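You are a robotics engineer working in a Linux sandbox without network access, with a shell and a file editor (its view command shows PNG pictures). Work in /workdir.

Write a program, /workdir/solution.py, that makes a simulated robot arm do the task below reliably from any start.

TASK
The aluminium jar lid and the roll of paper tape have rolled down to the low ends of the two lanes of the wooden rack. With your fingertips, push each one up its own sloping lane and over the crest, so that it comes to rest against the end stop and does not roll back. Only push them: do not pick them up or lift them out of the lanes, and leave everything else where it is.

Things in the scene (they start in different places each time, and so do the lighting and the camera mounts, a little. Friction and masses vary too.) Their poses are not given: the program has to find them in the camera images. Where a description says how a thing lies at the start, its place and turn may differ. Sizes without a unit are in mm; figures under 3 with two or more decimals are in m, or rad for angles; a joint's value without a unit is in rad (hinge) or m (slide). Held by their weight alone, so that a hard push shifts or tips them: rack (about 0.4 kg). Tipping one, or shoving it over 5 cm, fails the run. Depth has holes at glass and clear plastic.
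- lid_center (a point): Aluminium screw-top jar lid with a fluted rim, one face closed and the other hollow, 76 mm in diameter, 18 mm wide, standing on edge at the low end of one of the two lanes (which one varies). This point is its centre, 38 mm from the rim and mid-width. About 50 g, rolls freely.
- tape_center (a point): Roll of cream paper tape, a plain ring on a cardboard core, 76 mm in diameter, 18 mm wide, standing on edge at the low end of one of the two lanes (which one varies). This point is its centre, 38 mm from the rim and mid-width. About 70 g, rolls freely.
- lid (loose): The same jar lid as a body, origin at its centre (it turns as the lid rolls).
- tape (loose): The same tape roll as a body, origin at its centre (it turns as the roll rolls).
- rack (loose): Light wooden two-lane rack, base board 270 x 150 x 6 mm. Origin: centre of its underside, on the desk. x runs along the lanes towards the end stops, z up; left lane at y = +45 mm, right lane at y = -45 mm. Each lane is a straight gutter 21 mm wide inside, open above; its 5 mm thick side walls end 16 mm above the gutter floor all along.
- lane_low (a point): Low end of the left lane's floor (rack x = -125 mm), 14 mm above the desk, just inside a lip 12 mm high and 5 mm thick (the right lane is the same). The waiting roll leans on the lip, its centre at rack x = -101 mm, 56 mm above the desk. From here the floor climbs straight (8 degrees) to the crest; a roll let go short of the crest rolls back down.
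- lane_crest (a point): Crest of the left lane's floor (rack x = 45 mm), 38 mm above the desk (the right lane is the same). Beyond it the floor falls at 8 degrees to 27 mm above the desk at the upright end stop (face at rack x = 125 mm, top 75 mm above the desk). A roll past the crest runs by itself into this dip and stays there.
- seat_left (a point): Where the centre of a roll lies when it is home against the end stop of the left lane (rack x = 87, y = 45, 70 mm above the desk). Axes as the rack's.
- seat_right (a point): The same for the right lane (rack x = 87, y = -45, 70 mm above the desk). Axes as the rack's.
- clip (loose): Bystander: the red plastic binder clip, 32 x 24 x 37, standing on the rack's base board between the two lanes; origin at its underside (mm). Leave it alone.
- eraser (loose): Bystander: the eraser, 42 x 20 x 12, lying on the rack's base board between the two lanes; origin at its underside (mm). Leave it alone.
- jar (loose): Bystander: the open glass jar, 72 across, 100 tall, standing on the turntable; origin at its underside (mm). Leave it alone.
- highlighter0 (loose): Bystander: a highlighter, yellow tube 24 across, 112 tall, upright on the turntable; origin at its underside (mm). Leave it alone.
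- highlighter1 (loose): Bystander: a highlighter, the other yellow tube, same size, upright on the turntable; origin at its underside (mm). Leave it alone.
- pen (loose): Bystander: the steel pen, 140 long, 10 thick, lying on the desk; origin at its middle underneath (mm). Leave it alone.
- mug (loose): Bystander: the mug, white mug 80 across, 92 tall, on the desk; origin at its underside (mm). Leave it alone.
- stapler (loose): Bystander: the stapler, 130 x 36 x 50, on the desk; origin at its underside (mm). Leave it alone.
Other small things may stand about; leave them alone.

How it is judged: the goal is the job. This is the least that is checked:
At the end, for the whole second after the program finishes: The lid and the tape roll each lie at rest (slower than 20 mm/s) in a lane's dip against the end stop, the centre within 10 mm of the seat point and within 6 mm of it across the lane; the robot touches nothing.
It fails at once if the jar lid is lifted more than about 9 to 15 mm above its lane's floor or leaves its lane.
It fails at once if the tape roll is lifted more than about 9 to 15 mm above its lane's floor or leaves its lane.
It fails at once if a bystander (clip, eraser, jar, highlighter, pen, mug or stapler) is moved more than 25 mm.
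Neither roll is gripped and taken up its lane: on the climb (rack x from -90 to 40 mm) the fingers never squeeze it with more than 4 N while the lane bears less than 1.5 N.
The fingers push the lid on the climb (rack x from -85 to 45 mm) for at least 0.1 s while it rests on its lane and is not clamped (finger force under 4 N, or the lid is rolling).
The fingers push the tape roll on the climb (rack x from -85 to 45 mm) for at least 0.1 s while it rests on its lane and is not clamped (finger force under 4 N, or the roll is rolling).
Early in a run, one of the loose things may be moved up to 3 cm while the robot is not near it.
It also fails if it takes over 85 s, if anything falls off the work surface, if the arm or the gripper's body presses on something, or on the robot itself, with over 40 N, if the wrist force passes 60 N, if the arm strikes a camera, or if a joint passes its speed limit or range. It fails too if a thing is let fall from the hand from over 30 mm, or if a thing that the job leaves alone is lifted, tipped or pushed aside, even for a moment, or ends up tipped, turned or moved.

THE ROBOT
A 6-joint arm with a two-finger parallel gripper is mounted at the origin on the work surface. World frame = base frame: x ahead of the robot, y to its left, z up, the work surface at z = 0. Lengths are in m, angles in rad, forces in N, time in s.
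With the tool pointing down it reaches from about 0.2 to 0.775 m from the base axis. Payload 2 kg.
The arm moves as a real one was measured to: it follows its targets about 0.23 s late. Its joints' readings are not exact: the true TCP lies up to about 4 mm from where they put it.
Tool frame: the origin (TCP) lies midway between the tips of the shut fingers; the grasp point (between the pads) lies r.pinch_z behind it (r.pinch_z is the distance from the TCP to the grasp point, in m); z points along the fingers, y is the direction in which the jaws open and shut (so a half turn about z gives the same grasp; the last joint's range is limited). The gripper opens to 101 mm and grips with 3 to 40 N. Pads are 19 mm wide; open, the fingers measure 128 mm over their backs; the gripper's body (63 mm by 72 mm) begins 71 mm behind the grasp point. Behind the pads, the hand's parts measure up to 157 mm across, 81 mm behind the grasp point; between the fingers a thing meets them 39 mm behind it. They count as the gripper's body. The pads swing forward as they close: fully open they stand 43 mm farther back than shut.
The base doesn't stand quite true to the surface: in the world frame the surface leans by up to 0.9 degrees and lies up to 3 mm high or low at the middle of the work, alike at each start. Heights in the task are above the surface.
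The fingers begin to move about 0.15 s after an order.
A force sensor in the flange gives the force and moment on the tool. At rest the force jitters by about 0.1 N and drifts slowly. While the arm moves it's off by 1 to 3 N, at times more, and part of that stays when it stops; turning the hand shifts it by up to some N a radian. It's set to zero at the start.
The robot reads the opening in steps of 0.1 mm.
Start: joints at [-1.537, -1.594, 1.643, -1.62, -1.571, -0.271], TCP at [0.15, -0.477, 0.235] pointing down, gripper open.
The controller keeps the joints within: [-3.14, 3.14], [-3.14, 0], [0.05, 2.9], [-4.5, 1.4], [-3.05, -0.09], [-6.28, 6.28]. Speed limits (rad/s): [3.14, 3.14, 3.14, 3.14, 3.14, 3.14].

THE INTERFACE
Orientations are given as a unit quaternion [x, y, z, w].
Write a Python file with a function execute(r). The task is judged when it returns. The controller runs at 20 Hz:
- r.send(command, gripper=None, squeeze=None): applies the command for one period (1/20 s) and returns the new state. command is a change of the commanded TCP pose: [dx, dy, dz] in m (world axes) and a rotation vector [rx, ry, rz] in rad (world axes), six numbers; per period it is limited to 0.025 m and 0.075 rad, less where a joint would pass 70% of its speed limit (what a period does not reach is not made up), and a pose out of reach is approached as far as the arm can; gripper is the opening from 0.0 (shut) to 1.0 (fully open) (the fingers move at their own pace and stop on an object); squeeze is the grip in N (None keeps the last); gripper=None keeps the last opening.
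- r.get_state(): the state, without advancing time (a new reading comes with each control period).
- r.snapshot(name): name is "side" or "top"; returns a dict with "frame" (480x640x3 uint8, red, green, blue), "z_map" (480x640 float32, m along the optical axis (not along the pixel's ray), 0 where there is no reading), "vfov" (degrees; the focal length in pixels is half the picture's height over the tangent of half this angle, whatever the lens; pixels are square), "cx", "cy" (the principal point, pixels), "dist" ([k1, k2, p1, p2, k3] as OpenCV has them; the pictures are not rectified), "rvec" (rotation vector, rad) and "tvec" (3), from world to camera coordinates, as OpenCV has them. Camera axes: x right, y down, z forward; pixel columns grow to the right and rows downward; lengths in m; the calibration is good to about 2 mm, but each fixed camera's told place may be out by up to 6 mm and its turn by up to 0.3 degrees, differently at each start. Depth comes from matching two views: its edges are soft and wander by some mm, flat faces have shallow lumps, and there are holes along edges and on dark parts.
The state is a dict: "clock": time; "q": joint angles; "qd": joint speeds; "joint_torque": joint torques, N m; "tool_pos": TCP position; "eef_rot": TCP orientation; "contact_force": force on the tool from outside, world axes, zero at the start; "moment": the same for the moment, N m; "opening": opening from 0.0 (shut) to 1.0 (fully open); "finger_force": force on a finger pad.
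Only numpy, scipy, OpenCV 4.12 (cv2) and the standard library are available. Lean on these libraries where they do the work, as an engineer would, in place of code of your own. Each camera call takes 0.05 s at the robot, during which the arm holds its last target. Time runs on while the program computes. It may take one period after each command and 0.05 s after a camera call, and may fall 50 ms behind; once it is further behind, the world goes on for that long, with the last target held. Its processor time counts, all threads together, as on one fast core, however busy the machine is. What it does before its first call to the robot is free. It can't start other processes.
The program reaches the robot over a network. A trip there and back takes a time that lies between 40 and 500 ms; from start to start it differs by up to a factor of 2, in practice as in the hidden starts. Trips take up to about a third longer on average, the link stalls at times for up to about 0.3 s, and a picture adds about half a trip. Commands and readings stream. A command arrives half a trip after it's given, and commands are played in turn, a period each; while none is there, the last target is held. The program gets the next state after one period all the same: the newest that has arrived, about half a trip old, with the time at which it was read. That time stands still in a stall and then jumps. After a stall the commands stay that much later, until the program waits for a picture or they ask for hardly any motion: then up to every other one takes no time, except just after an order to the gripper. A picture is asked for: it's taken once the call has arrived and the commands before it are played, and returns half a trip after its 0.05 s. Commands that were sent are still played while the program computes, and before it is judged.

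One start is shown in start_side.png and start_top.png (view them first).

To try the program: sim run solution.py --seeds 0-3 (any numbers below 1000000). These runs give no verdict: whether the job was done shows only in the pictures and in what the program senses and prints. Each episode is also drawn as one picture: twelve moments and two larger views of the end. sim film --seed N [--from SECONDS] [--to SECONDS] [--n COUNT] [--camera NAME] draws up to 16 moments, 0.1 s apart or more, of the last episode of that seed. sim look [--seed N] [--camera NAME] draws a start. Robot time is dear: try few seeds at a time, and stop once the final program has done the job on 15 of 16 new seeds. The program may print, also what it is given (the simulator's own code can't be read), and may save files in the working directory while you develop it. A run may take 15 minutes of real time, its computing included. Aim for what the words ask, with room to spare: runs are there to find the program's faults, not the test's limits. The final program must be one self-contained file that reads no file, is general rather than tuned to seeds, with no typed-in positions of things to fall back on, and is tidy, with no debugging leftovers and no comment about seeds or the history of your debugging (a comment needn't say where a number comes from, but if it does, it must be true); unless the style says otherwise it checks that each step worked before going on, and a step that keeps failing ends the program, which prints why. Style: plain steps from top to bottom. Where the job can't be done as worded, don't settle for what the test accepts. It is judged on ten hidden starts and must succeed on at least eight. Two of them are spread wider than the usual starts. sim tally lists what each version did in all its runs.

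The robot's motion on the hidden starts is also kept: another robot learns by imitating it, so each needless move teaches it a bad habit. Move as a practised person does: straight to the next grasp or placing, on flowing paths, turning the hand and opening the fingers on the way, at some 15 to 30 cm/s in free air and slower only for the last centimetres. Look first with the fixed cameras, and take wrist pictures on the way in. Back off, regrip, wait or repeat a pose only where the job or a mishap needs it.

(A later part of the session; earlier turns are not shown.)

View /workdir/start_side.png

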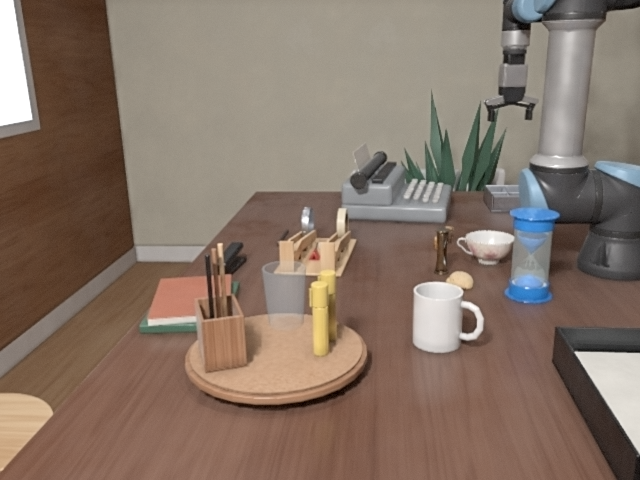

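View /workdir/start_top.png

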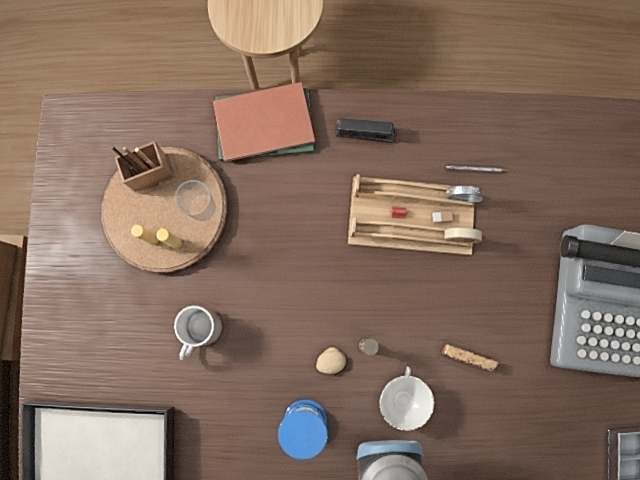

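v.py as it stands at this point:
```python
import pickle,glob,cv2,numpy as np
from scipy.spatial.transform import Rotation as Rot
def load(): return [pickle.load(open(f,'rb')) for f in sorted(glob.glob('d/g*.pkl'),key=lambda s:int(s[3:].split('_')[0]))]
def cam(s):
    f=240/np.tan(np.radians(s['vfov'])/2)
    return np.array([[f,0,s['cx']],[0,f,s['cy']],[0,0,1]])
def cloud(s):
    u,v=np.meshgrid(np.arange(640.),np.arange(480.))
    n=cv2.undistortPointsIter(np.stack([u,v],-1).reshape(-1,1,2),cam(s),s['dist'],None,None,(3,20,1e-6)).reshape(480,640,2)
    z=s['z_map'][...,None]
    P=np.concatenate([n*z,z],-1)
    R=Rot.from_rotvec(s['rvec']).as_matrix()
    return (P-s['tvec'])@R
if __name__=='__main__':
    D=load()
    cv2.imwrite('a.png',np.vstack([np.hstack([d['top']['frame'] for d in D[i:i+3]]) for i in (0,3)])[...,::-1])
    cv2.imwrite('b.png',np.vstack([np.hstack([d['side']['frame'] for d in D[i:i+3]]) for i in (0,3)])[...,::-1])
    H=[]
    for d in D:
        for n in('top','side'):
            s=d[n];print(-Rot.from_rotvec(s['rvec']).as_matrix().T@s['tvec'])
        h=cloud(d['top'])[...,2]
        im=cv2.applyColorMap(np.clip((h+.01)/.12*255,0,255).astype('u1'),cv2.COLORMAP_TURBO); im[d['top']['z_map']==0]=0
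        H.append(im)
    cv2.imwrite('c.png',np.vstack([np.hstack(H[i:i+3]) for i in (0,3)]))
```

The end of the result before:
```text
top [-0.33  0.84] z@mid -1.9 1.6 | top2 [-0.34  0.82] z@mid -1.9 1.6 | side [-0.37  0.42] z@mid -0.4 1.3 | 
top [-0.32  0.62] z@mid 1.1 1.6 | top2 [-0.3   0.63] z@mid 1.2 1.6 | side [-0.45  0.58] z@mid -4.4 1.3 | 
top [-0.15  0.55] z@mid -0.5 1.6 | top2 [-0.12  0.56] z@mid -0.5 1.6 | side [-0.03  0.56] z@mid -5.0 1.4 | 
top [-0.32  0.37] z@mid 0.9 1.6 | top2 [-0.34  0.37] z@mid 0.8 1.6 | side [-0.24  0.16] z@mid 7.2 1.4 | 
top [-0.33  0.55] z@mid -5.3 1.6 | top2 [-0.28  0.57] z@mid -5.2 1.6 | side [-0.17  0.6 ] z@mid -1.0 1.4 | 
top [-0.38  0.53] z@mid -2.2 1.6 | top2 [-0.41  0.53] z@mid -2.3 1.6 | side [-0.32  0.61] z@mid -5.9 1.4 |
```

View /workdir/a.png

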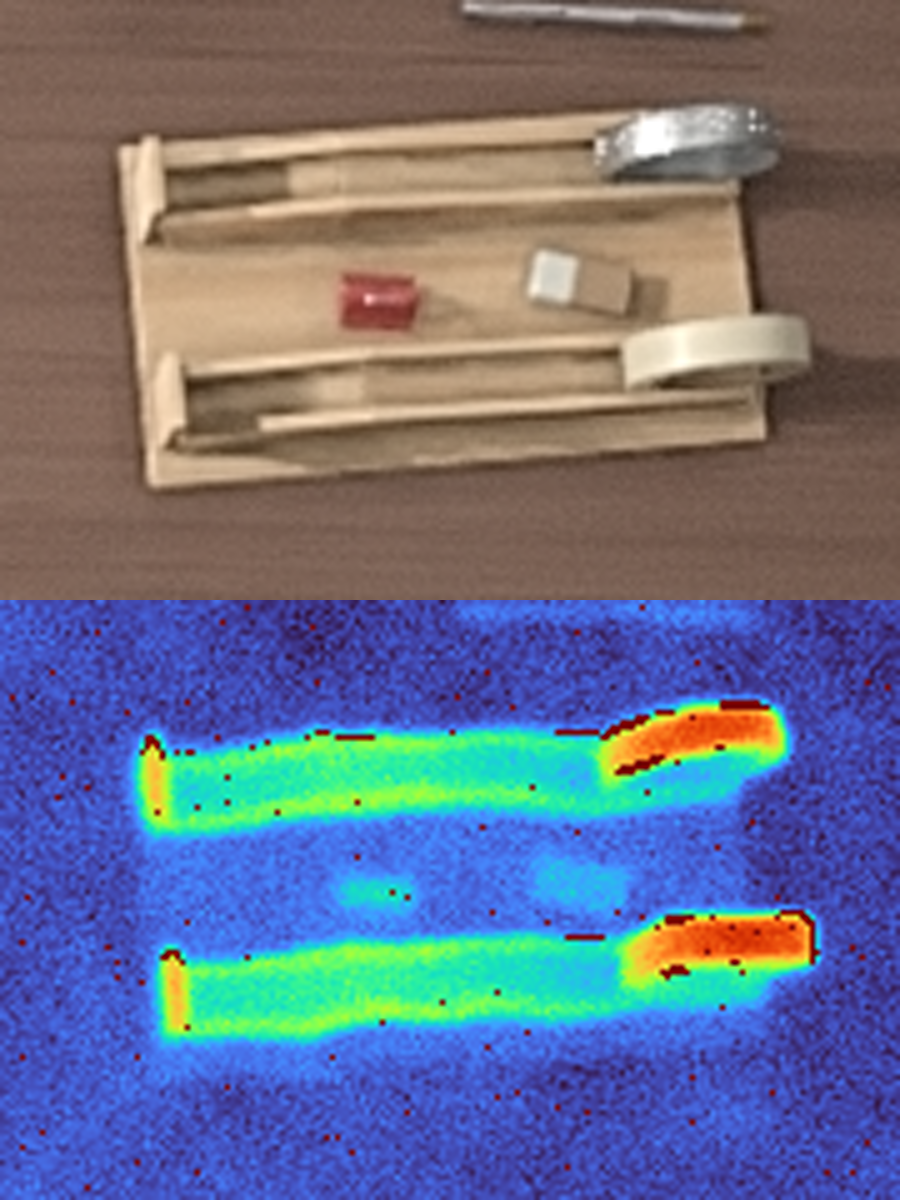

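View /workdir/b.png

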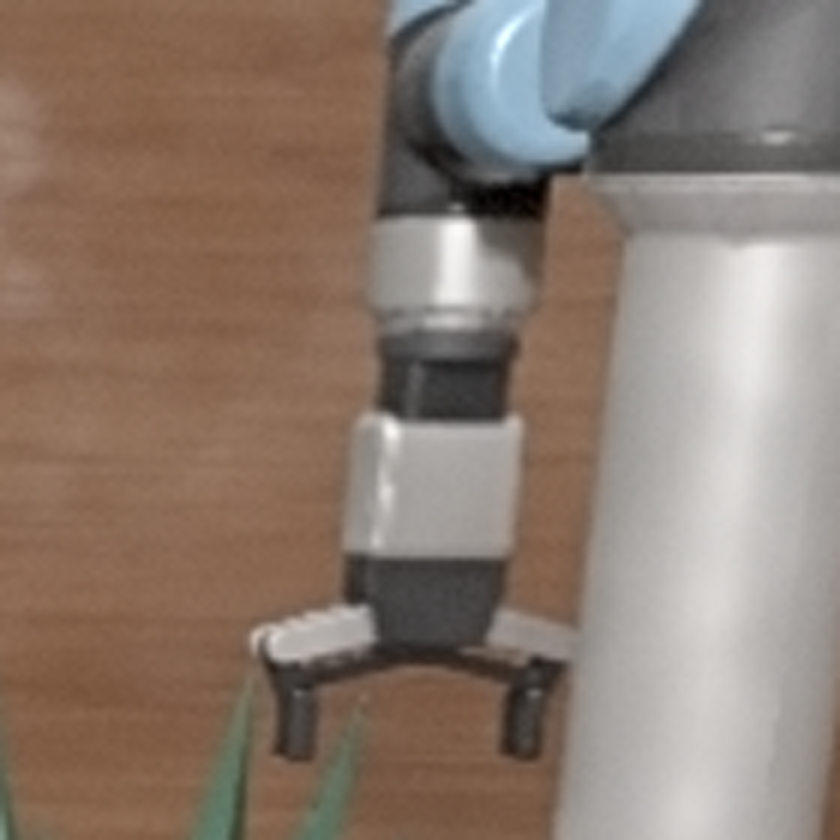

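```bash
cd /workdir; cat > per.py <<'E'
import cv2
import numpy as np
from scipy.optimize import least_squares
from scipy.spatial.transform import Rotation

LANES = (0.045, -0.045)
SLOPE = np.radians(8)
LOW_X, CREST_X, SEAT_X = -0.101, 0.045, 0.087
CREST_Z = 0.038
RADIUS = 0.038

def floor_z(x):
    return CREST_Z - np.abs(x - CREST_X) * np.tan(SLOPE)

def centre_z(x):
    return floor_z(x) + RADIUS / np.cos(SLOPE)

def rack_height(x, y, rolls):
    h = np.where((np.abs(x) < 0.135) & (np.abs(y) < 0.075), 0.006, 0.0)
    for lane, roll in zip(LANES, rolls):
        off = np.abs(y - lane)
        gutter = floor_z(x) + 0.016 * (off > 0.0105)
        h = np.where((off < 0.0155) & (np.abs(x + 0.0025) < 0.1275), gutter, h)
        h = np.where((off < 0.0155) & (np.abs(x - 0.128) < 0.003), 0.075, h)
        if roll is not None:
            top = centre_z(roll) + np.sqrt(np.maximum(RADIUS**2 - (x - roll)**2, 0))
            h = np.where((off < 0.009) & (np.abs(x - roll) < RADIUS), top, h)
    return h

class View:
    def __init__(self, shot):
        f = 240 / np.tan(np.radians(shot["vfov"]) / 2)
        self.K = np.array([[f, 0, shot["cx"]], [0, f, shot["cy"]], [0, 0, 1]])
        self.shot = shot
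        R = Rotation.from_rotvec(shot["rvec"]).as_matrix()
        self.eye = -R.T @ shot["tvec"]
        v, u = np.nonzero(shot["z_map"] > 0)
        rays = cv2.undistortPoints(np.c_[u, v].astype(np.float32)[:, None], self.K, np.asarray(shot["dist"]))[:, 0]
        self.points = self.eye + (np.c_[rays, np.ones(len(u))] * shot["z_map"][v, u, None]) @ R
        self.uv=np.c_[u,v]

def find_desk(points):
    reach = np.hypot(points[:, 0], points[:, 1])
    p = points[(reach > 0.2) & (reach < 0.775) & (np.abs(points[:, 2]) < 0.025)][::10]
    A = np.c_[p[:, :2], np.ones(len(p))]
    keep = np.ones(len(p), bool)
    for band in (0.012, 0.006, 0.004, 0.003):
        plane = np.linalg.lstsq(A[keep], p[keep, 2], rcond=None)[0]
        keep = np.abs(A @ plane - p[:, 2]) < band
    return plane

def rack_frame(pose, desk):
    x, y, yaw = pose
    up = np.array([-desk[0], -desk[1], 1.0]); up /= np.linalg.norm(up)
    left = np.cross(up, [np.cos(yaw), np.sin(yaw), 0]); left /= np.linalg.norm(left)
    return np.array([x, y, desk @ [x, y, 1]]), np.c_[np.cross(left, up), left, up]

def search_rack(points, desk, rolls):
    cell=0.006; corner=np.array([0.0,-0.75]); shape=(150,250)
    h = points[:, 2] - points[:, :2] @ desk[:2] - desk[2]
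    ij = ((points[:, :2] - corner) / cell).round().astype(int)
    ok = np.all((ij >= 0) & (ij < shape), axis=1)
    k = np.ravel_multi_index(ij[ok].T, shape)
    n = np.bincount(k, minlength=shape[0]*shape[1])
    hm = (np.bincount(k, np.clip(h[ok], 0, 0.11), len(n)) / np.maximum(n, 1)).reshape(shape).astype(np.float32)
    hm=cv2.GaussianBlur(hm,(0,0),1)
    half=27
    gx, gy = np.mgrid[-half:half+1, -half:half+1] * cell
    best=[]
    for yaw in np.radians(np.arange(0, 360, 6)):
        x, y = gx*np.cos(yaw)+gy*np.sin(yaw), gy*np.cos(yaw)-gx*np.sin(yaw)
        t = cv2.GaussianBlur(rack_height(x, y, rolls).astype(np.float32),(0,0),1)
        mask = ((np.abs(x) < 0.145) & (np.abs(y) < 0.08)).astype(np.float32)
        cost = cv2.matchTemplate(hm, t, cv2.TM_SQDIFF, mask=mask) / mask.sum()
        i = np.unravel_index(cost.argmin(), cost.shape)
        best.append((np.sqrt(cost[i]), *(corner + (np.array(i) + half) * cell), yaw))
    best.sort()
    far=[b for b in best if np.cos(b[3]-best[0][3])<.8]
    print('coarse',np.round(best[0],4),np.round(far[0],4))
    return np.array(best[0][1:])

from scipy.ndimage import map_coordinates
def fit_rack(view, desk, pose, rolls):
    cell=0.001
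    gx, gy = np.mgrid[-200:201, -140:141] * cell
    sharp = rack_height(gx, gy, rolls).astype(np.float32)
    o,R=rack_frame(pose,desk)
    loc=(view.points-o)@R
    near=view.points[(abs(loc[:,0])<.165)&(abs(loc[:,1])<.105)&(loc[:,2]<.115)]
    for blur,step in((8,4),(3,2)):
        model=cv2.GaussianBlur(sharp,(0,0),blur)
        pts=near[::step]
        def misfit(p):
            o,R=rack_frame(p,desk); q=(pts-o)@R
            return map_coordinates(model,[q[:,0]/cell+200,q[:,1]/cell+140],order=1,mode='nearest')-q[:,2]
        res=least_squares(misfit,pose,loss='soft_l1',f_scale=.005,x_scale=[1,1,10],diff_step=None,xtol=1e-4,max_nfev=15)
        pose=res.x
    return pose,np.mean(abs(res.fun)<.01)
E
cat > t.py <<'E'
from v import load
from per import *
import time
def overlay(v,pose,desk):
    o,R=rack_frame(pose,desk);s=v.shot
    pr=lambda q:cv2.projectPoints(o+np.array(q,float)@R.T,s['rvec'],s['tvec'],v.K,s['dist'])[0][:,0]
    c=pr([[0,0,.03]])[0].astype(int);k=4;u0,v0=c[0]-80,c[1]-70
    im=cv2.resize(s['frame'][v0:v0+140,u0:u0+160,::-1],None,fx=k,fy=k,interpolation=cv2.INTER_CUBIC)
    L=[[[-.135,-.075,.006],[.135,-.075,.006],[.135,.075,.006],[-.135,.075,.006],[-.135,-.075,.006]]]
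    for l in LANES:
        for e in(-.013,.013): L.append([[x,l+e,floor_z(x)+.016] for x in(-.125,.045,.125)])
        for e in(-.009,.009): L.append([[LOW_X+RADIUS*np.cos(a),l+e,.056+RADIUS*np.sin(a)] for a in np.linspace(0,3.14,12)])
    for q in L: cv2.polylines(im,[(((pr(q)-[u0,v0]+.5)*k-.5)*16).astype('i4')],False,(0,255,0),1,cv2.LINE_AA,4)
    return im
if __name__=='__main__':
  I=[]
  for d in load():
    for n in('top2','top'):
        t=time.process_time();v=View(d[n]);desk=find_desk(v.points);t1=time.process_time()
        p=search_rack(v.points,desk,[LOW_X]*2);t2=time.process_time()
        p,q=fit_rack(v,desk,p,[LOW_X]*2);print(p.round(4),q,np.round([t1-t,t2-t1,time.process_time()-t2],3))
    I.append(overlay(v,p,desk))
  cv2.imwrite('a.png',np.vstack([np.hstack(I[:3]),np.hstack(I[3:6])]))
E
OMP_NUM_THREADS=1 OPENBLAS_NUM_THREADS=1 python3 t.py
```

View /workdir/a.png

```text
coarse [ 0.0045  0.516  -0.036   2.0944] [ 0.0135  0.528  -0.06    5.236 ]
[ 0.5139 -0.0377  2.1104] 0.9383899233296824 [0.057 0.175 0.036]
coarse [ 0.0049  0.516  -0.042   2.0944] [ 0.0131  0.528  -0.06    5.236 ]
[ 0.5144 -0.0377  2.1095] 0.9408698038139662 [0.046 0.169 0.026]
coarse [0.0079 0.576  0.03   0.9425] [0.0138 0.552  0.     4.0841]
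[0.5727 0.0348 0.9918] 0.8797333333333334 [0.042 0.17  0.035]
coarse [0.0084 0.576  0.03   0.9425] [0.0143 0.558  0.006  4.1888]
[0.5725 0.0346 0.9926] 0.878311809346292 [0.039 0.167 0.038]
coarse [0.007  0.54   0.078  1.0472] [0.0137 0.528  0.06   4.1888]
[0.5364 0.0805 1.0781] 0.8999588872139235 [0.039 0.172 0.043]
coarse [0.0066 0.54   0.078  1.0472] [0.0138 0.534  0.072  4.1888]
[0.5366 0.0811 1.0797] 0.8989412897016362 [0.038 0.168 0.036]
coarse [ 0.0076  0.642  -0.102   1.6755] [ 0.0135  0.642  -0.132   4.8171]
[ 0.6378 -0.1005  1.6686] 0.8664929047205329 [0.037 0.168 0.029]
coarse [ 0.0073  0.642  -0.102   1.6755] [ 0.0134  0.642  -0.132   4.8171]
[ 0.6379 -0.1008  1.6713] 0.8666182873730044 [0.037 0.161 0.027]
coarse [0.0081 0.564  0.156  1.3614] [0.0144 0.564  0.138  4.5029]
[0.5659 0.1543 1.3154] 0.8950532932495218 [0.042 0.167 0.035]
coarse [0.0078 0.564  0.15   1.3614] [0.0147 0.564  0.138  4.5029]
[0.566  0.1537 1.3144] 0.8877551020408163 [0.036 0.164 0.031]
coarse [0.007  0.606  0.072  1.0472] [0.0135 0.594  0.054  4.1888]
[0.6037 0.0767 1.0683] 0.8827937226070974 [0.036 0.163 0.03 ]
coarse [0.0058 0.606  0.078  1.0472] [0.0132 0.6    0.066  4.1888]
[0.6035 0.0765 1.06  ] 0.8781041577976444 [0.035 0.165 0.033]
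```

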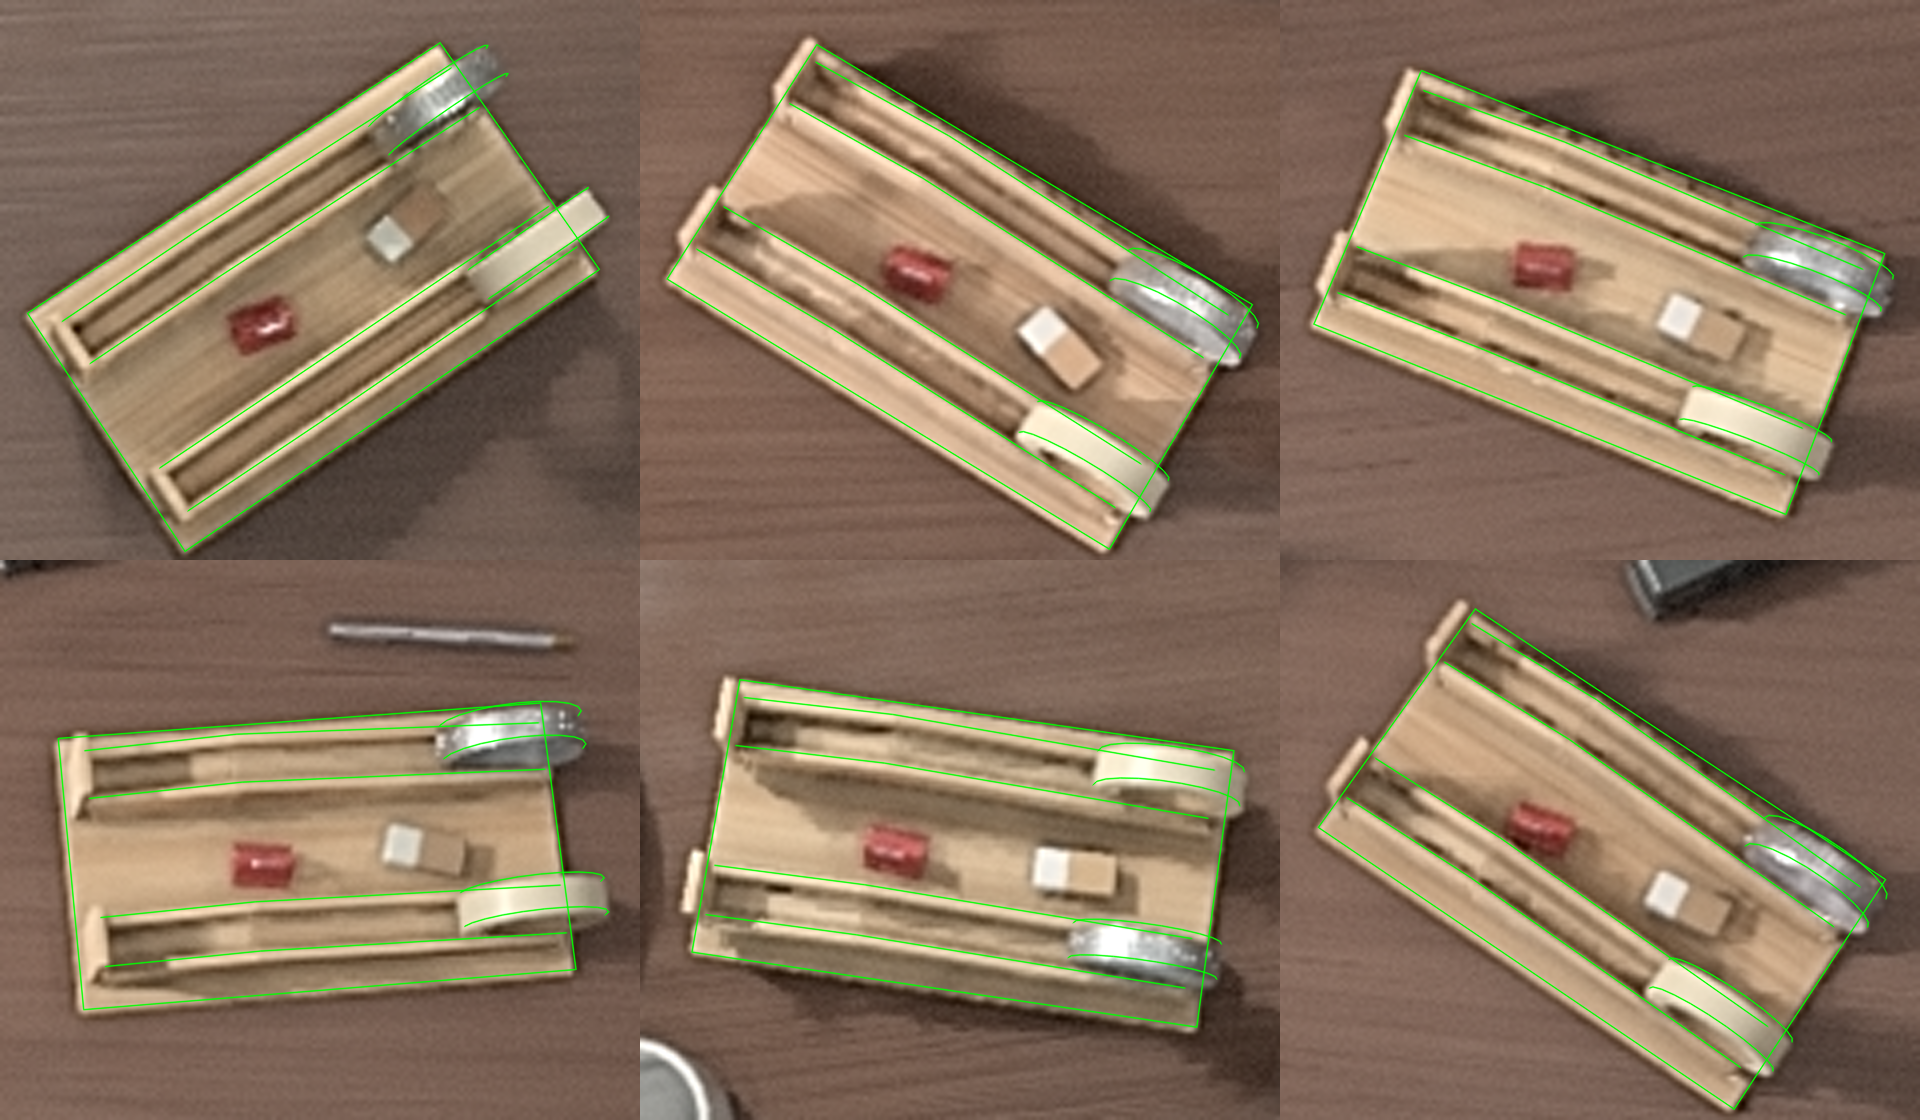

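```bash
cd /workdir; cp per.py solution.py; cat >> solution.py <<'E'

from scipy.interpolate import BPoly
from scipy.spatial.transform import Slerp
DT=0.05
LEAN=np.radians(17)
def tip_at(x, lane):
    n=np.array([np.cos(LEAN),0,np.sin(LEAN)]); z=np.array([np.sin(LEAN),0,-np.cos(LEAN)])
    return np.array([x,lane,floor_z(min(x,0.04))+RADIUS/np.cos(SLOPE)])-(RADIUS+.0095)*n+.004*z

class Arm:
    def __init__(s,r):
        s.r=r; st=r.get_state(); s.pos=np.array(st['tool_pos']); s.rot=Rotation.from_quat(st['eef_rot'])
    def follow(s,path,speed,rot=None,gripper=None,acc=.6):
        d=np.r_[0,np.cumsum(np.linalg.norm(np.diff(path,axis=0),axis=1))]
        u=np.linspace(0,d[-1],400); v=np.interp(u,d,np.broadcast_to(speed,d.shape)); v[0]=v[-1]=0
        ds=u[1]
        for i in range(1,400): v[i]=min(v[i],np.sqrt(v[i-1]**2+2*acc*ds))
        for i in range(398,-1,-1): v[i]=min(v[i],np.sqrt(v[i+1]**2+2*acc*ds))
        t=np.r_[0,np.cumsum(2*ds/(v[1:]+v[:-1]))]
        n=int(np.ceil(t[-1]/DT)); uu=np.interp(np.arange(1,n+1)/n*t[-1],t,u)
        sl=Slerp([0,1],Rotation.concatenate([s.rot,s.rot if rot is None else rot]))
        for a in uu:
            p=np.array([np.interp(a,d,path[:,k]) for k in range(3)]); q=sl(min(a/d[-1],1))
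            st=s.r.send(np.r_[p-s.pos,(q*s.rot.inv()).as_rotvec()],gripper=gripper)
            s.pos,s.rot=p,q
def curve(*p): return BPoly(np.array(p)[:,None,:],[0,1])(np.linspace(0,1,80))
def execute(r):
    arm=Arm(r)
    v=View(r.snapshot('top')); desk=find_desk(v.points); rolls=[LOW_X]*2
    pose=search_rack(v.points,desk,rolls); pose,q=fit_rack(v,desk,pose,rolls); print(pose,q,desk)
    for i in range(2):
        o,R=rack_frame(pose,desk); lane=LANES[i]
        z=np.array([np.sin(LEAN),0,-np.cos(LEAN)]);y=np.array([0,1.,0])
        rots=[Rotation.from_matrix(R@np.c_[np.cross(k*y,z),k*y,z]) for k in(1,-1)]
        rot=min(rots,key=lambda a:(a*arm.rot.inv()).magnitude())
        stage=o+R@(tip_at(LOW_X,lane)+[-.04,0,.015])
        if i==0: path=curve(arm.pos,[*(stage-.04*R[:,0])[:2],arm.pos[2]],stage)
        else: path=curve(arm.pos,arm.pos+R@[-.03,0,.09],stage+R@[-.02,0,.15],stage)
        arm.follow(path,.28,rot,0.0)
        for _ in range(6): r.send(np.zeros(6))
        v=View(r.snapshot('top')); r.snapshot('side'); pose,q=fit_rack(v,desk,pose,rolls); print(pose,q)
        o,R=rack_frame(pose,desk)
        a=o+R@(tip_at(LOW_X,lane)-[.012,0,0])
        p1=curve(arm.pos,a-.015*R[:,0],a)
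        p2=np.array([o+R@tip_at(x,lane) for x in np.linspace(LOW_X,.062,60)])
        arm.follow(np.r_[p1,p2],np.r_[np.full(79,.12),.05,np.interp(np.arange(60),[4,12],[.05,.1])])
        rolls[i]=SEAT_X
    arm.follow(curve(arm.pos,arm.pos+R@[-.03,0,.02],arm.pos+R@[-.08,0,.09]),.25)
    for _ in range(6): r.send(np.zeros(6))
    v=View(r.snapshot('top'));print(fit_rack(v,desk,pose,rolls))
E
cat > mk.sh <<'E'
cp solution.py dev.py; cat >> dev.py <<'X'

_execute=execute
def execute(r):
    import pickle,os
    log={'st':[],'shots':[],'cmd':[]}
    class W:
        pinch_z=r.pinch_z
        def get_state(s): return r.get_state()
        def send(s,c,**k):
            st=r.send(c,**k);log['st'].append(st);log['cmd'].append(np.array(c));return st
        def snapshot(s,n):
            x=r.snapshot(n);log['shots'].append((n,x,r.get_state(),len(log['st'])));return x
    try: _execute(W())
    finally:
        os.makedirs('/workdir/L',exist_ok=True)
        k=len(os.listdir('/workdir/L'));print('log',k)
        pickle.dump(log,open('/workdir/L/%d.pkl'%k,'wb'))
X
E
sh mk.sh; sim run dev.py --seeds 0-1; ls pics L
```

```text
seed 0: ran (15.11 s, 0.41 s of it while the program computed)
  peaks (forces smoothed over 0.04 s; joint_speed as a share of its limit): {'wrist_N': 1.0, 'joint_speed': 0.29}
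  printed:
    coarse [0.0084 0.576  0.03   0.9425] [0.0143 0.558  0.006  4.1888]
    [0.57253387 0.0346347  0.99261942] 0.878311809346292 [-0.0055997   0.0109368   0.00395278]
    [0.57212577 0.03456748 0.98937049] 0.875
    [0.57330779 0.03518115 0.99778753] 0.8812342066764197
    (array([0.57357355, 0.03617258, 0.98788282]), np.float64(0.8780350084697911))
    log 1
seed 1: ran (14.98 s, 0.39 s of it while the program computed)
  peaks (forces smoothed over 0.04 s; joint_speed as a share of its limit): {'wrist_N': 1.08, 'joint_speed': 0.3}
  printed:
    coarse [ 0.0049  0.516  -0.042   2.0944] [ 0.0131  0.528  -0.06    5.236 ]
    [ 0.51435532 -0.0377323   2.10947286] 0.9408698038139662 [-0.00556672  0.01436375  0.00090818]
    [ 0.51402193 -0.03736188  2.1114148 ] 0.9365907219324733
    [ 0.51320189 -0.03688329  2.10778861] 0.9421045410893126
    (array([ 0.51288117, -0.03598785,  2.11347658]), np.float64(0.9280618311533888))
    log 0
seed 0 drawn, picture: /workdir/pics/film_8_0.png
seed 1 drawn, picture: /workdir/pics/film_8_1.png
2 run
L:
0.pkl
1.pkl

pics:
film_8_0.png
film_8_1.png
```

View /workdir/pics/film_8_0.png

```bash
cd /workdir; cat > l.py <<'E'
import pickle,sys,cv2,numpy as np
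from per import *
rows=[]
for k in sys.argv[1:]:
    L=pickle.load(open(f'L/{k}.pkl','rb'));I=[]
    for n,s,st,i in L['shots'][1:5]:
        v=View(s);Rm=Rotation.from_quat(st['eef_rot']).as_matrix()
        pr=lambda q:cv2.projectPoints(st['tool_pos']+np.array(q,float)@Rm.T,s['rvec'],s['tvec'],v.K,s['dist'])[0][:,0]
        c=pr([[0,0,-.06]])[0].astype(int);u0,v0=c-60;kk=4
        im=cv2.resize(s['frame'][v0:v0+120,u0:u0+120,::-1],None,fx=kk,fy=kk,interpolation=cv2.INTER_CUBIC)
        for p in pr([[0,0,0],[0,0,-.086],[0,0,-.15]]): cv2.circle(im,tuple(((p-[u0,v0]+.5)*kk).astype(int)),2,(0,255,0),-1)
        I.append(im)
    rows.append(np.hstack(I))
cv2.imwrite('a.png',np.vstack(rows))
E
python3 l.py 0 1; python3 -c "
import pickle,numpy as np
L=pickle.load(open('L/1.pkl','rb'))
for s in L['st'][::3]: print('%.2f'%s['clock'],s['tool_pos'].round(3),s['contact_force'].round(1),round(s['opening'],2),round(s['finger_force'],1))
print([(x[2]['clock'],x[3]) for x in L['shots']])"
```

View /workdir/a.png

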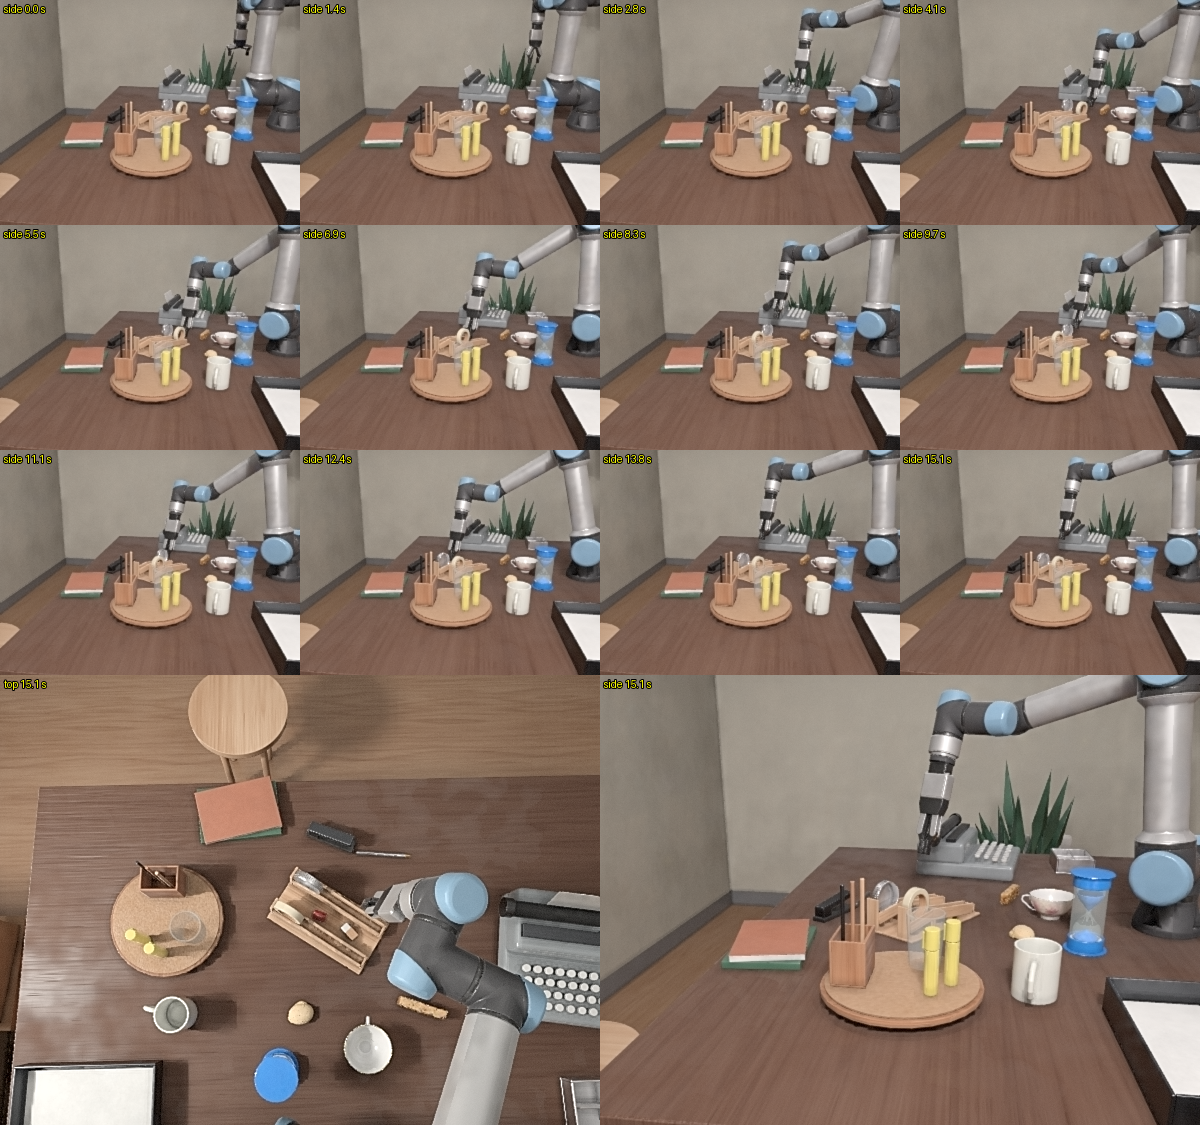

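```text
0.57 [ 0.15  -0.477  0.235] [ 0.1  0.1 -0.3] 1.0 0.0
0.72 [ 0.15  -0.477  0.235] [0.  0.1 0.1] 1.0 0.0
0.88 [ 0.15  -0.477  0.235] [-0.  0. -0.] 1.0 0.0
1.04 [ 0.152 -0.474  0.235] [-0.3 -0.   0.5] 0.9 0.0
1.18 [ 0.159 -0.465  0.235] [-0.1 -1.1  0. ] 0.74 0.0
1.32 [ 0.172 -0.448  0.235] [-1.5 -0.4 -0.4] 0.51 0.0
1.48 [ 0.194 -0.42   0.233] [0.6 0.1 0.9] 0.28 0.0
1.63 [ 0.218 -0.389  0.231] [ 0.9 -0.5  1.9] 0.09 0.0
1.78 [ 0.242 -0.357  0.228] [-1.6  0.4 -0.2] 0.0 0.0
1.93 [ 0.267 -0.324  0.223] [ 2.9 -0.5  1.3] -0.0 0.0
2.06 [ 0.287 -0.297  0.218] [ 1.8 -0.7  1. ] -0.0 0.0
2.22 [ 0.313 -0.263  0.209] [ 0.1 -2.2  1.3] -0.0 0.0
2.38 [ 0.339 -0.228  0.197] [ 1.2 -2.2 -0. ] -0.0 0.0
2.53 [ 0.362 -0.198  0.182] [-0.9 -1.8  1.7] -0.0 0.0
2.69 [ 0.384 -0.168  0.162] [ 2.  -1.5  1.1] -0.0 0.0
2.84 [ 0.403 -0.142  0.138] [ 2.9 -2.1  1.8] -0.0 0.0
2.99 [ 0.418 -0.121  0.109] [ 3.1 -3.8  1.5] -0.0 0.0
3.14 [ 0.428 -0.108  0.083] [ 3.5 -2.1  1.2] -0.0 0.0
3.29 [ 0.432 -0.1    0.065] [ 3.5 -2.4  0.7] -0.0 0.0
4.23 [ 0.434 -0.096  0.054] [ 3.4 -2.6  1.3] -0.0 0.0
4.38 [ 0.434 -0.096  0.054] [ 3.4 -2.5  1.5] -0.0 0.0
4.53 [ 0.435 -0.096  0.052] [ 3.3 -2.4  1.4] -0.0 0.0
4.68 [ 0.438 -0.09   0.047] [ 2.6 -4.3  2.1] -0.0 0.0
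4.83 [ 0.443 -0.081  0.042] [ 3.4 -2.8  0.8] -0.0 0.0
4.99 [ 0.449 -0.072  0.04 ] [ 4.2 -3.   1.4] -0.0 0.0
5.13 [ 0.453 -0.066  0.039] [ 1.9 -3.8  0.6] -0.0 0.3
5.28 [ 0.457 -0.059  0.04 ] [ 3.5 -3.7  1.1] -0.0 0.2
5.43 [ 0.462 -0.053  0.041] [ 2.8 -3.4  1.2] -0.0 0.2
5.55 [ 0.465 -0.047  0.042] [ 2.9 -3.1  2.6] -0.0 0.2
5.72 [ 0.473 -0.035  0.044] [ 3.8 -4.2  2.3] -0.0 0.2
5.88 [ 0.481 -0.024  0.046] [ 3.4 -4.1  2.1] -0.0 0.2
6.03 [ 0.489 -0.011  0.048] [ 3.2 -3.2  1.7] -0.0 0.2
6.18 [0.497 0.001 0.05 ] [ 2.6 -3.4  2.4] -0.0 0.2
6.33 [0.505 0.013 0.052] [ 2.2 -3.9  2.3] -0.0 0.2
6.48 [0.513 0.026 0.054] [ 2.  -3.7  1.4] -0.0 0.2
6.62 [0.521 0.037 0.056] [ 2.3 -3.2  1.7] -0.0 0.2
6.78 [0.53  0.05  0.058] [ 2.4 -3.7  1.3] -0.0 0.2
6.93 [0.537 0.062 0.059] [ 3.4 -2.3  2.1] -0.0 0.0
7.08 [0.542 0.07  0.06 ] [ 3.7 -2.3  1.1] -0.0 0.0
7.22 [0.543 0.071 0.064] [ 3.7 -1.9  0.5] -0.0 0.0
7.38 [0.541 0.064 0.078] [ 3.6 -1.6  1. ] -0.0 0.0
7.52 [0.537 0.049 0.095] [ 3.8 -1.6  0.8] -0.0 0.0
7.67 [0.531 0.02  0.117] [ 2.  -1.9  0.9] -0.0 0.0
7.80 [ 0.526 -0.008  0.131] [ 4.  -0.9  1.8] -0.0 0.0
7.98 [ 0.518 -0.055  0.142] [ 1.7 -2.8  1.8] -0.0 0.0
8.13 [ 0.513 -0.093  0.138] [ 2.7 -3.2  2. ] -0.0 0.0
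8.28 [ 0.509 -0.124  0.118] [ 4.2 -2.9  1.2] -0.0 0.0
8.43 [ 0.508 -0.139  0.092] [ 3.3 -3.6  2.1] -0.0 0.0
8.57 [ 0.508 -0.144  0.07 ] [ 3.6 -3.2 -0. ] -0.0 0.0
9.45 [ 0.508 -0.146  0.053] [ 3.3 -2.6  1.5] -0.0 0.0
9.63 [ 0.508 -0.146  0.053] [ 3.4 -2.5  1.6] -0.0 0.0
9.78 [ 0.508 -0.145  0.052] [ 3.1 -2.9  1.7] -0.0 0.0
9.94 [ 0.511 -0.142  0.049] [ 2.8 -2.4  1.1] -0.0 0.0
10.08 [ 0.517 -0.134  0.043] [ 3.7 -2.   1.2] -0.0 0.0
10.22 [ 0.523 -0.126  0.04 ] [ 2.4 -2.4  1.1] -0.0 0.0
10.37 [ 0.528 -0.118  0.038] [ 3.2 -3.4  0.9] -0.0 0.0
10.53 [ 0.533 -0.111  0.038] [ 3.1 -3.2  1.7] -0.0 0.1
10.68 [ 0.537 -0.104  0.039] [ 3.8 -3.2  2.3] -0.0 0.1
10.82 [ 0.542 -0.098  0.04 ] [ 2.8 -4.3  1.1] -0.0 0.1
10.98 [ 0.548 -0.088  0.042] [ 3.5 -3.5  1.2] -0.0 0.1
11.13 [ 0.556 -0.076  0.044] [ 2.7 -3.8  1.5] -0.0 0.1
11.27 [ 0.563 -0.066  0.046] [ 2.6 -3.1  1.8] -0.0 0.1
11.43 [ 0.571 -0.052  0.048] [ 3.4 -3.5 -0.1] -0.0 0.1
11.58 [ 0.579 -0.04   0.051] [ 2.8 -2.7  0.9] -0.0 0.1
11.73 [ 0.587 -0.027  0.053] [ 4.4 -4.   1.7] -0.0 0.1
11.88 [ 0.595 -0.015  0.055] [ 2.7 -4.   0.6] -0.0 0.1
12.02 [ 0.603 -0.004  0.057] [ 3.1 -3.9  0.5] -0.0 0.1
12.19 [0.612 0.01  0.058] [ 3.4 -3.3  1.3] -0.0 0.0
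12.32 [0.617 0.019 0.059] [ 3.8 -2.   0.9] -0.0 0.0
12.47 [0.619 0.022 0.06 ] [ 3.2 -2.   1.4] -0.0 0.0
12.62 [0.615 0.016 0.066] [ 3.5 -1.8  0.8] -0.0 0.0
12.78 [0.608 0.004 0.081] [ 3.6 -1.7 -0.3] -0.0 0.0
12.94 [ 0.597 -0.015  0.105] [ 3.6 -3.   1. ] -0.0 0.0
13.07 [ 0.589 -0.027  0.123] [ 4.3 -1.8  1.4] -0.0 0.0
13.23 [ 0.582 -0.038  0.139] [ 3.5 -2.5  1. ] -0.0 0.0
[(0.25, 0), (3.6917, 55), (4.0833, 55), (9.025, 146), (9.3833, 146), (13.6167, 223)]
```

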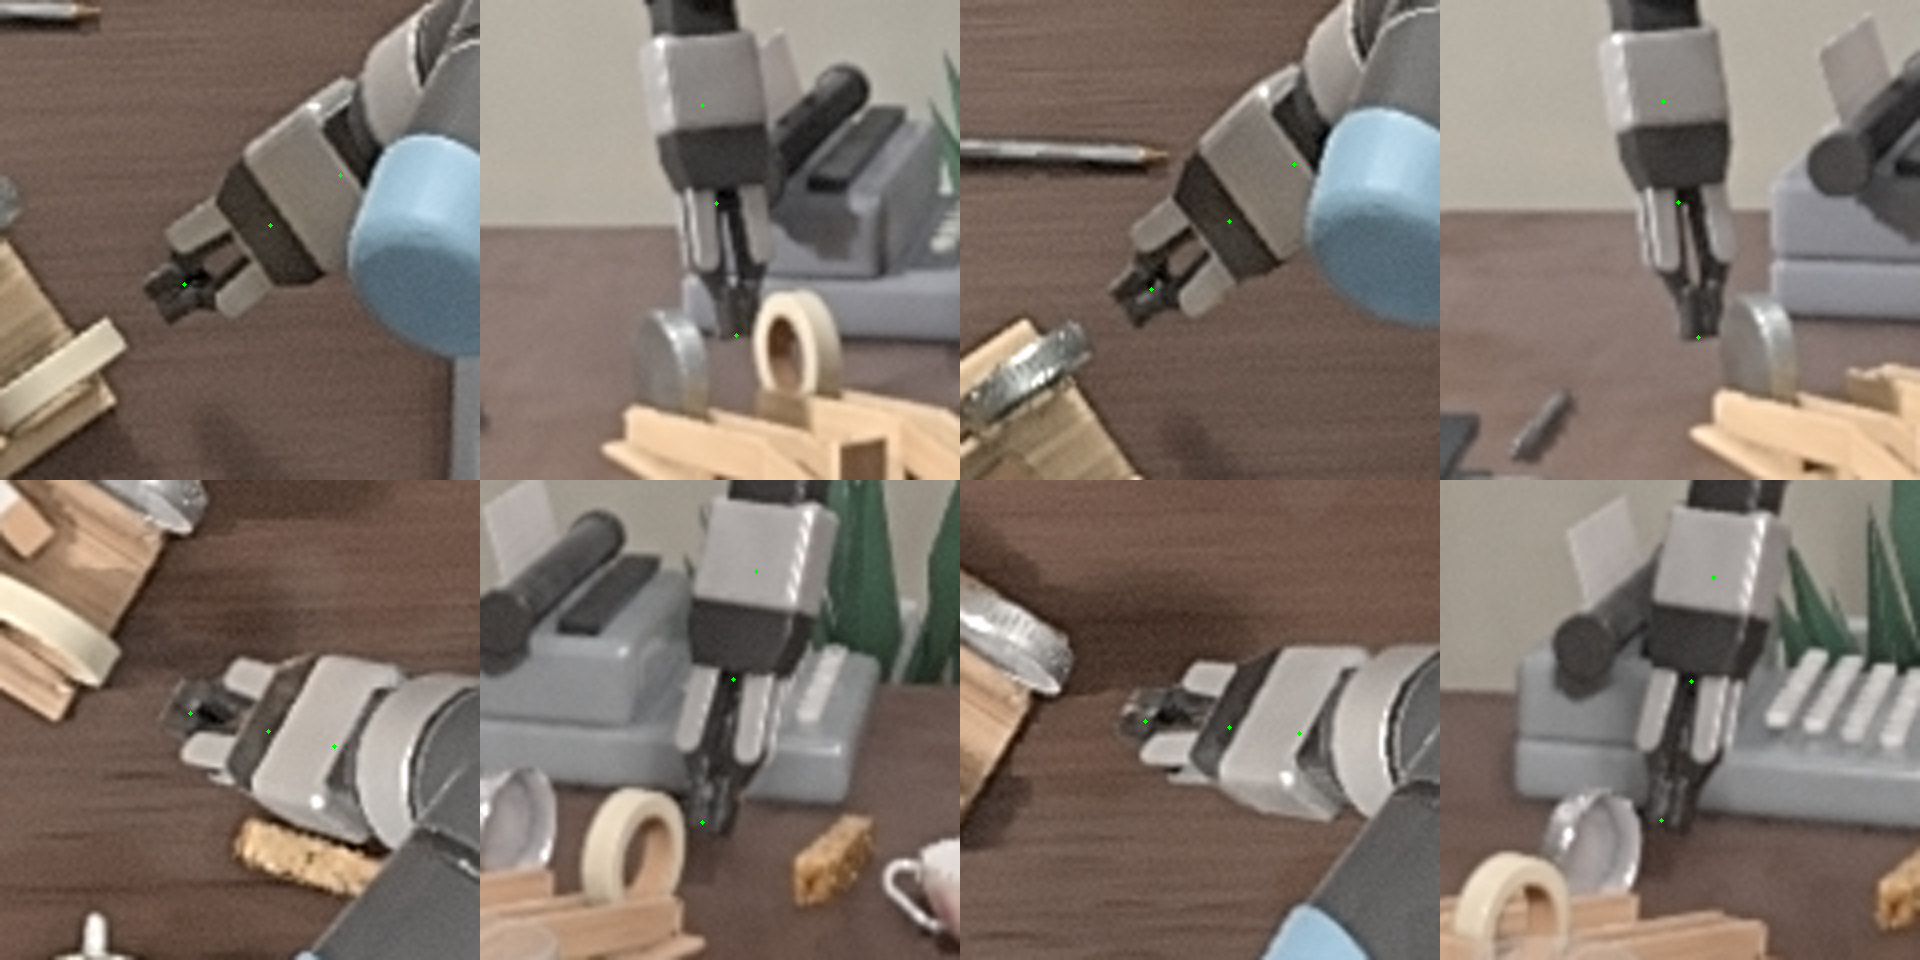

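```bash
cd /workdir; sim film --seed 1 --from 11.8 --to 14.2 --n 16 --camera top; cat > q.py <<'E'
import pickle
from per import *
from v import load
I=[]
for k in (0,1):
    L=pickle.load(open(f'L/{k}.pkl','rb'));a=L['shots'][0][1]['frame'];b=L['shots'][-1][1]['frame']
    g=lambda x:cv2.cvtColor(x,cv2.COLOR_RGB2GRAY)
    I.append(cv2.resize(np.dstack([g(a),g(b),g(b)])[170:370,270:490],None,fx=4,fy=4,interpolation=cv2.INTER_CUBIC))
cv2.imwrite('a.png',np.hstack(I))
for d in load()[:3]:
    p=View(d['top']).points
    for lo in(.05,.1,.13,.16):
        q=p[(p[:,1]<-.3)&(p[:,0]>.2)&(p[:,2]>lo)]
        if len(q):print(lo,np.percentile(q,[.5,99.5],axis=0).round(3).tolist())
E
python3 q.py; ls pics
```

View /workdir/a.png

```text
picture: /workdir/pics/part_0_1.png
0.05 [[0.343, -0.541, 0.05], [0.61, -0.346, 0.167]]
0.1 [[0.464, -0.529, 0.1], [0.599, -0.346, 0.169]]
0.13 [[0.531, -0.522, 0.13], [0.589, -0.346, 0.17]]
0.16 [[0.571, -0.51, 0.16], [0.584, -0.45, 0.172]]
0.05 [[0.331, -0.548, 0.05], [0.617, -0.354, 0.173]]
0.1 [[0.463, -0.531, 0.1], [0.609, -0.353, 0.175]]
0.13 [[0.532, -0.524, 0.13], [0.592, -0.353, 0.176]]
0.16 [[0.576, -0.512, 0.16], [0.592, -0.461, 0.179]]
0.05 [[0.341, -0.555, 0.05], [0.62, -0.357, 0.171]]
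0.1 [[0.47, -0.548, 0.1], [0.613, -0.356, 0.172]]
0.13 [[0.538, -0.545, 0.13], [0.598, -0.356, 0.173]]
0.16 [[0.576, -0.534, 0.16], [0.597, -0.459, 0.174]]
film_8_0.png
film_8_1.png
part_0_1.png
```

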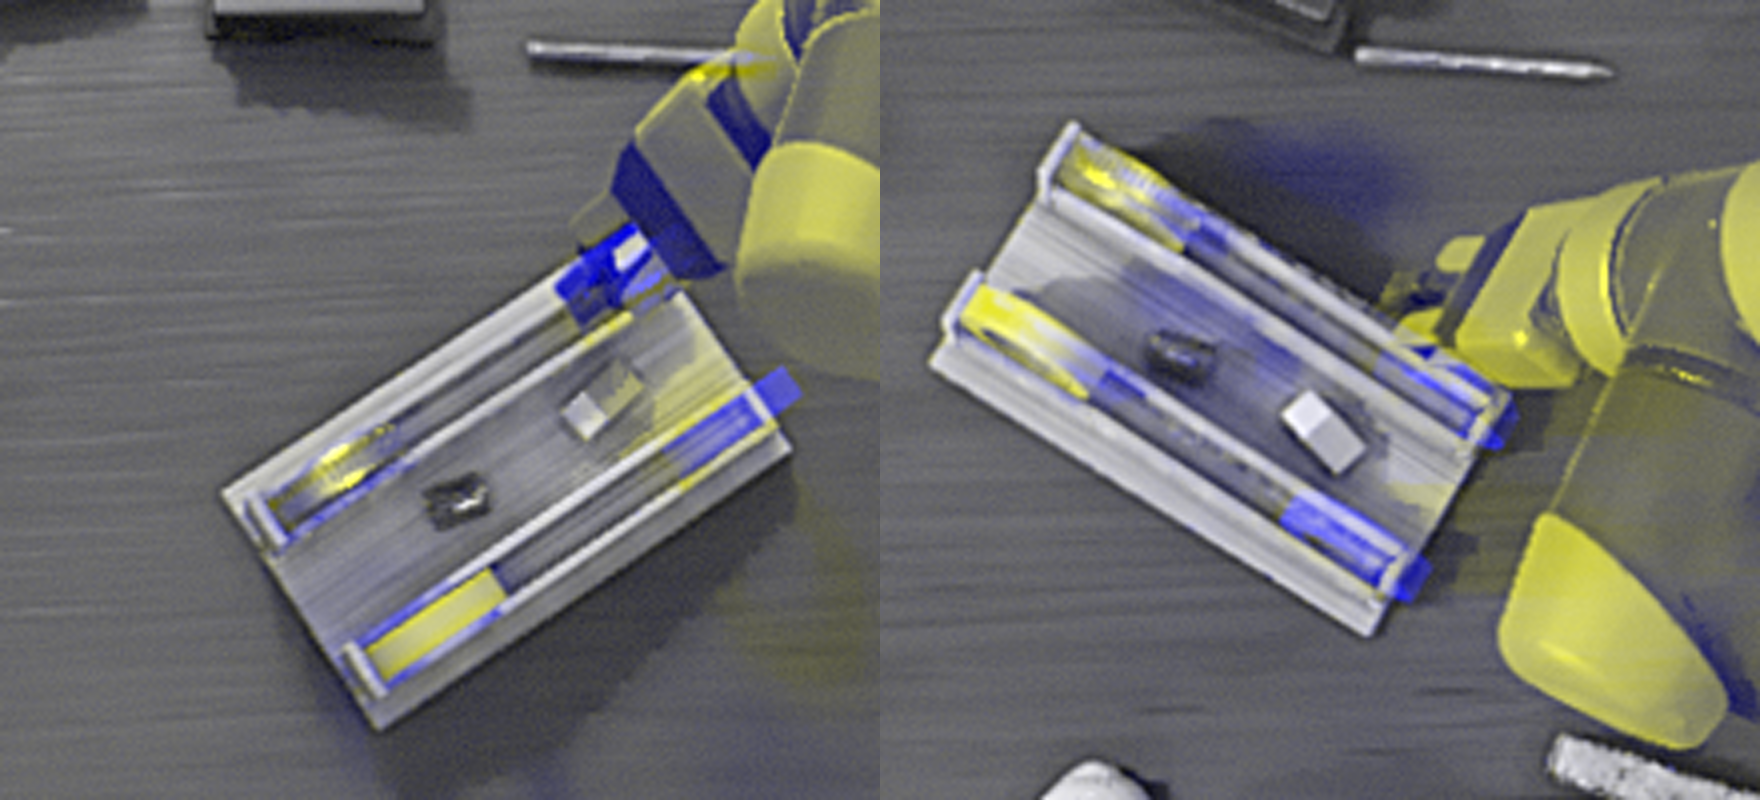

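View /workdir/pics/part_0_1.png

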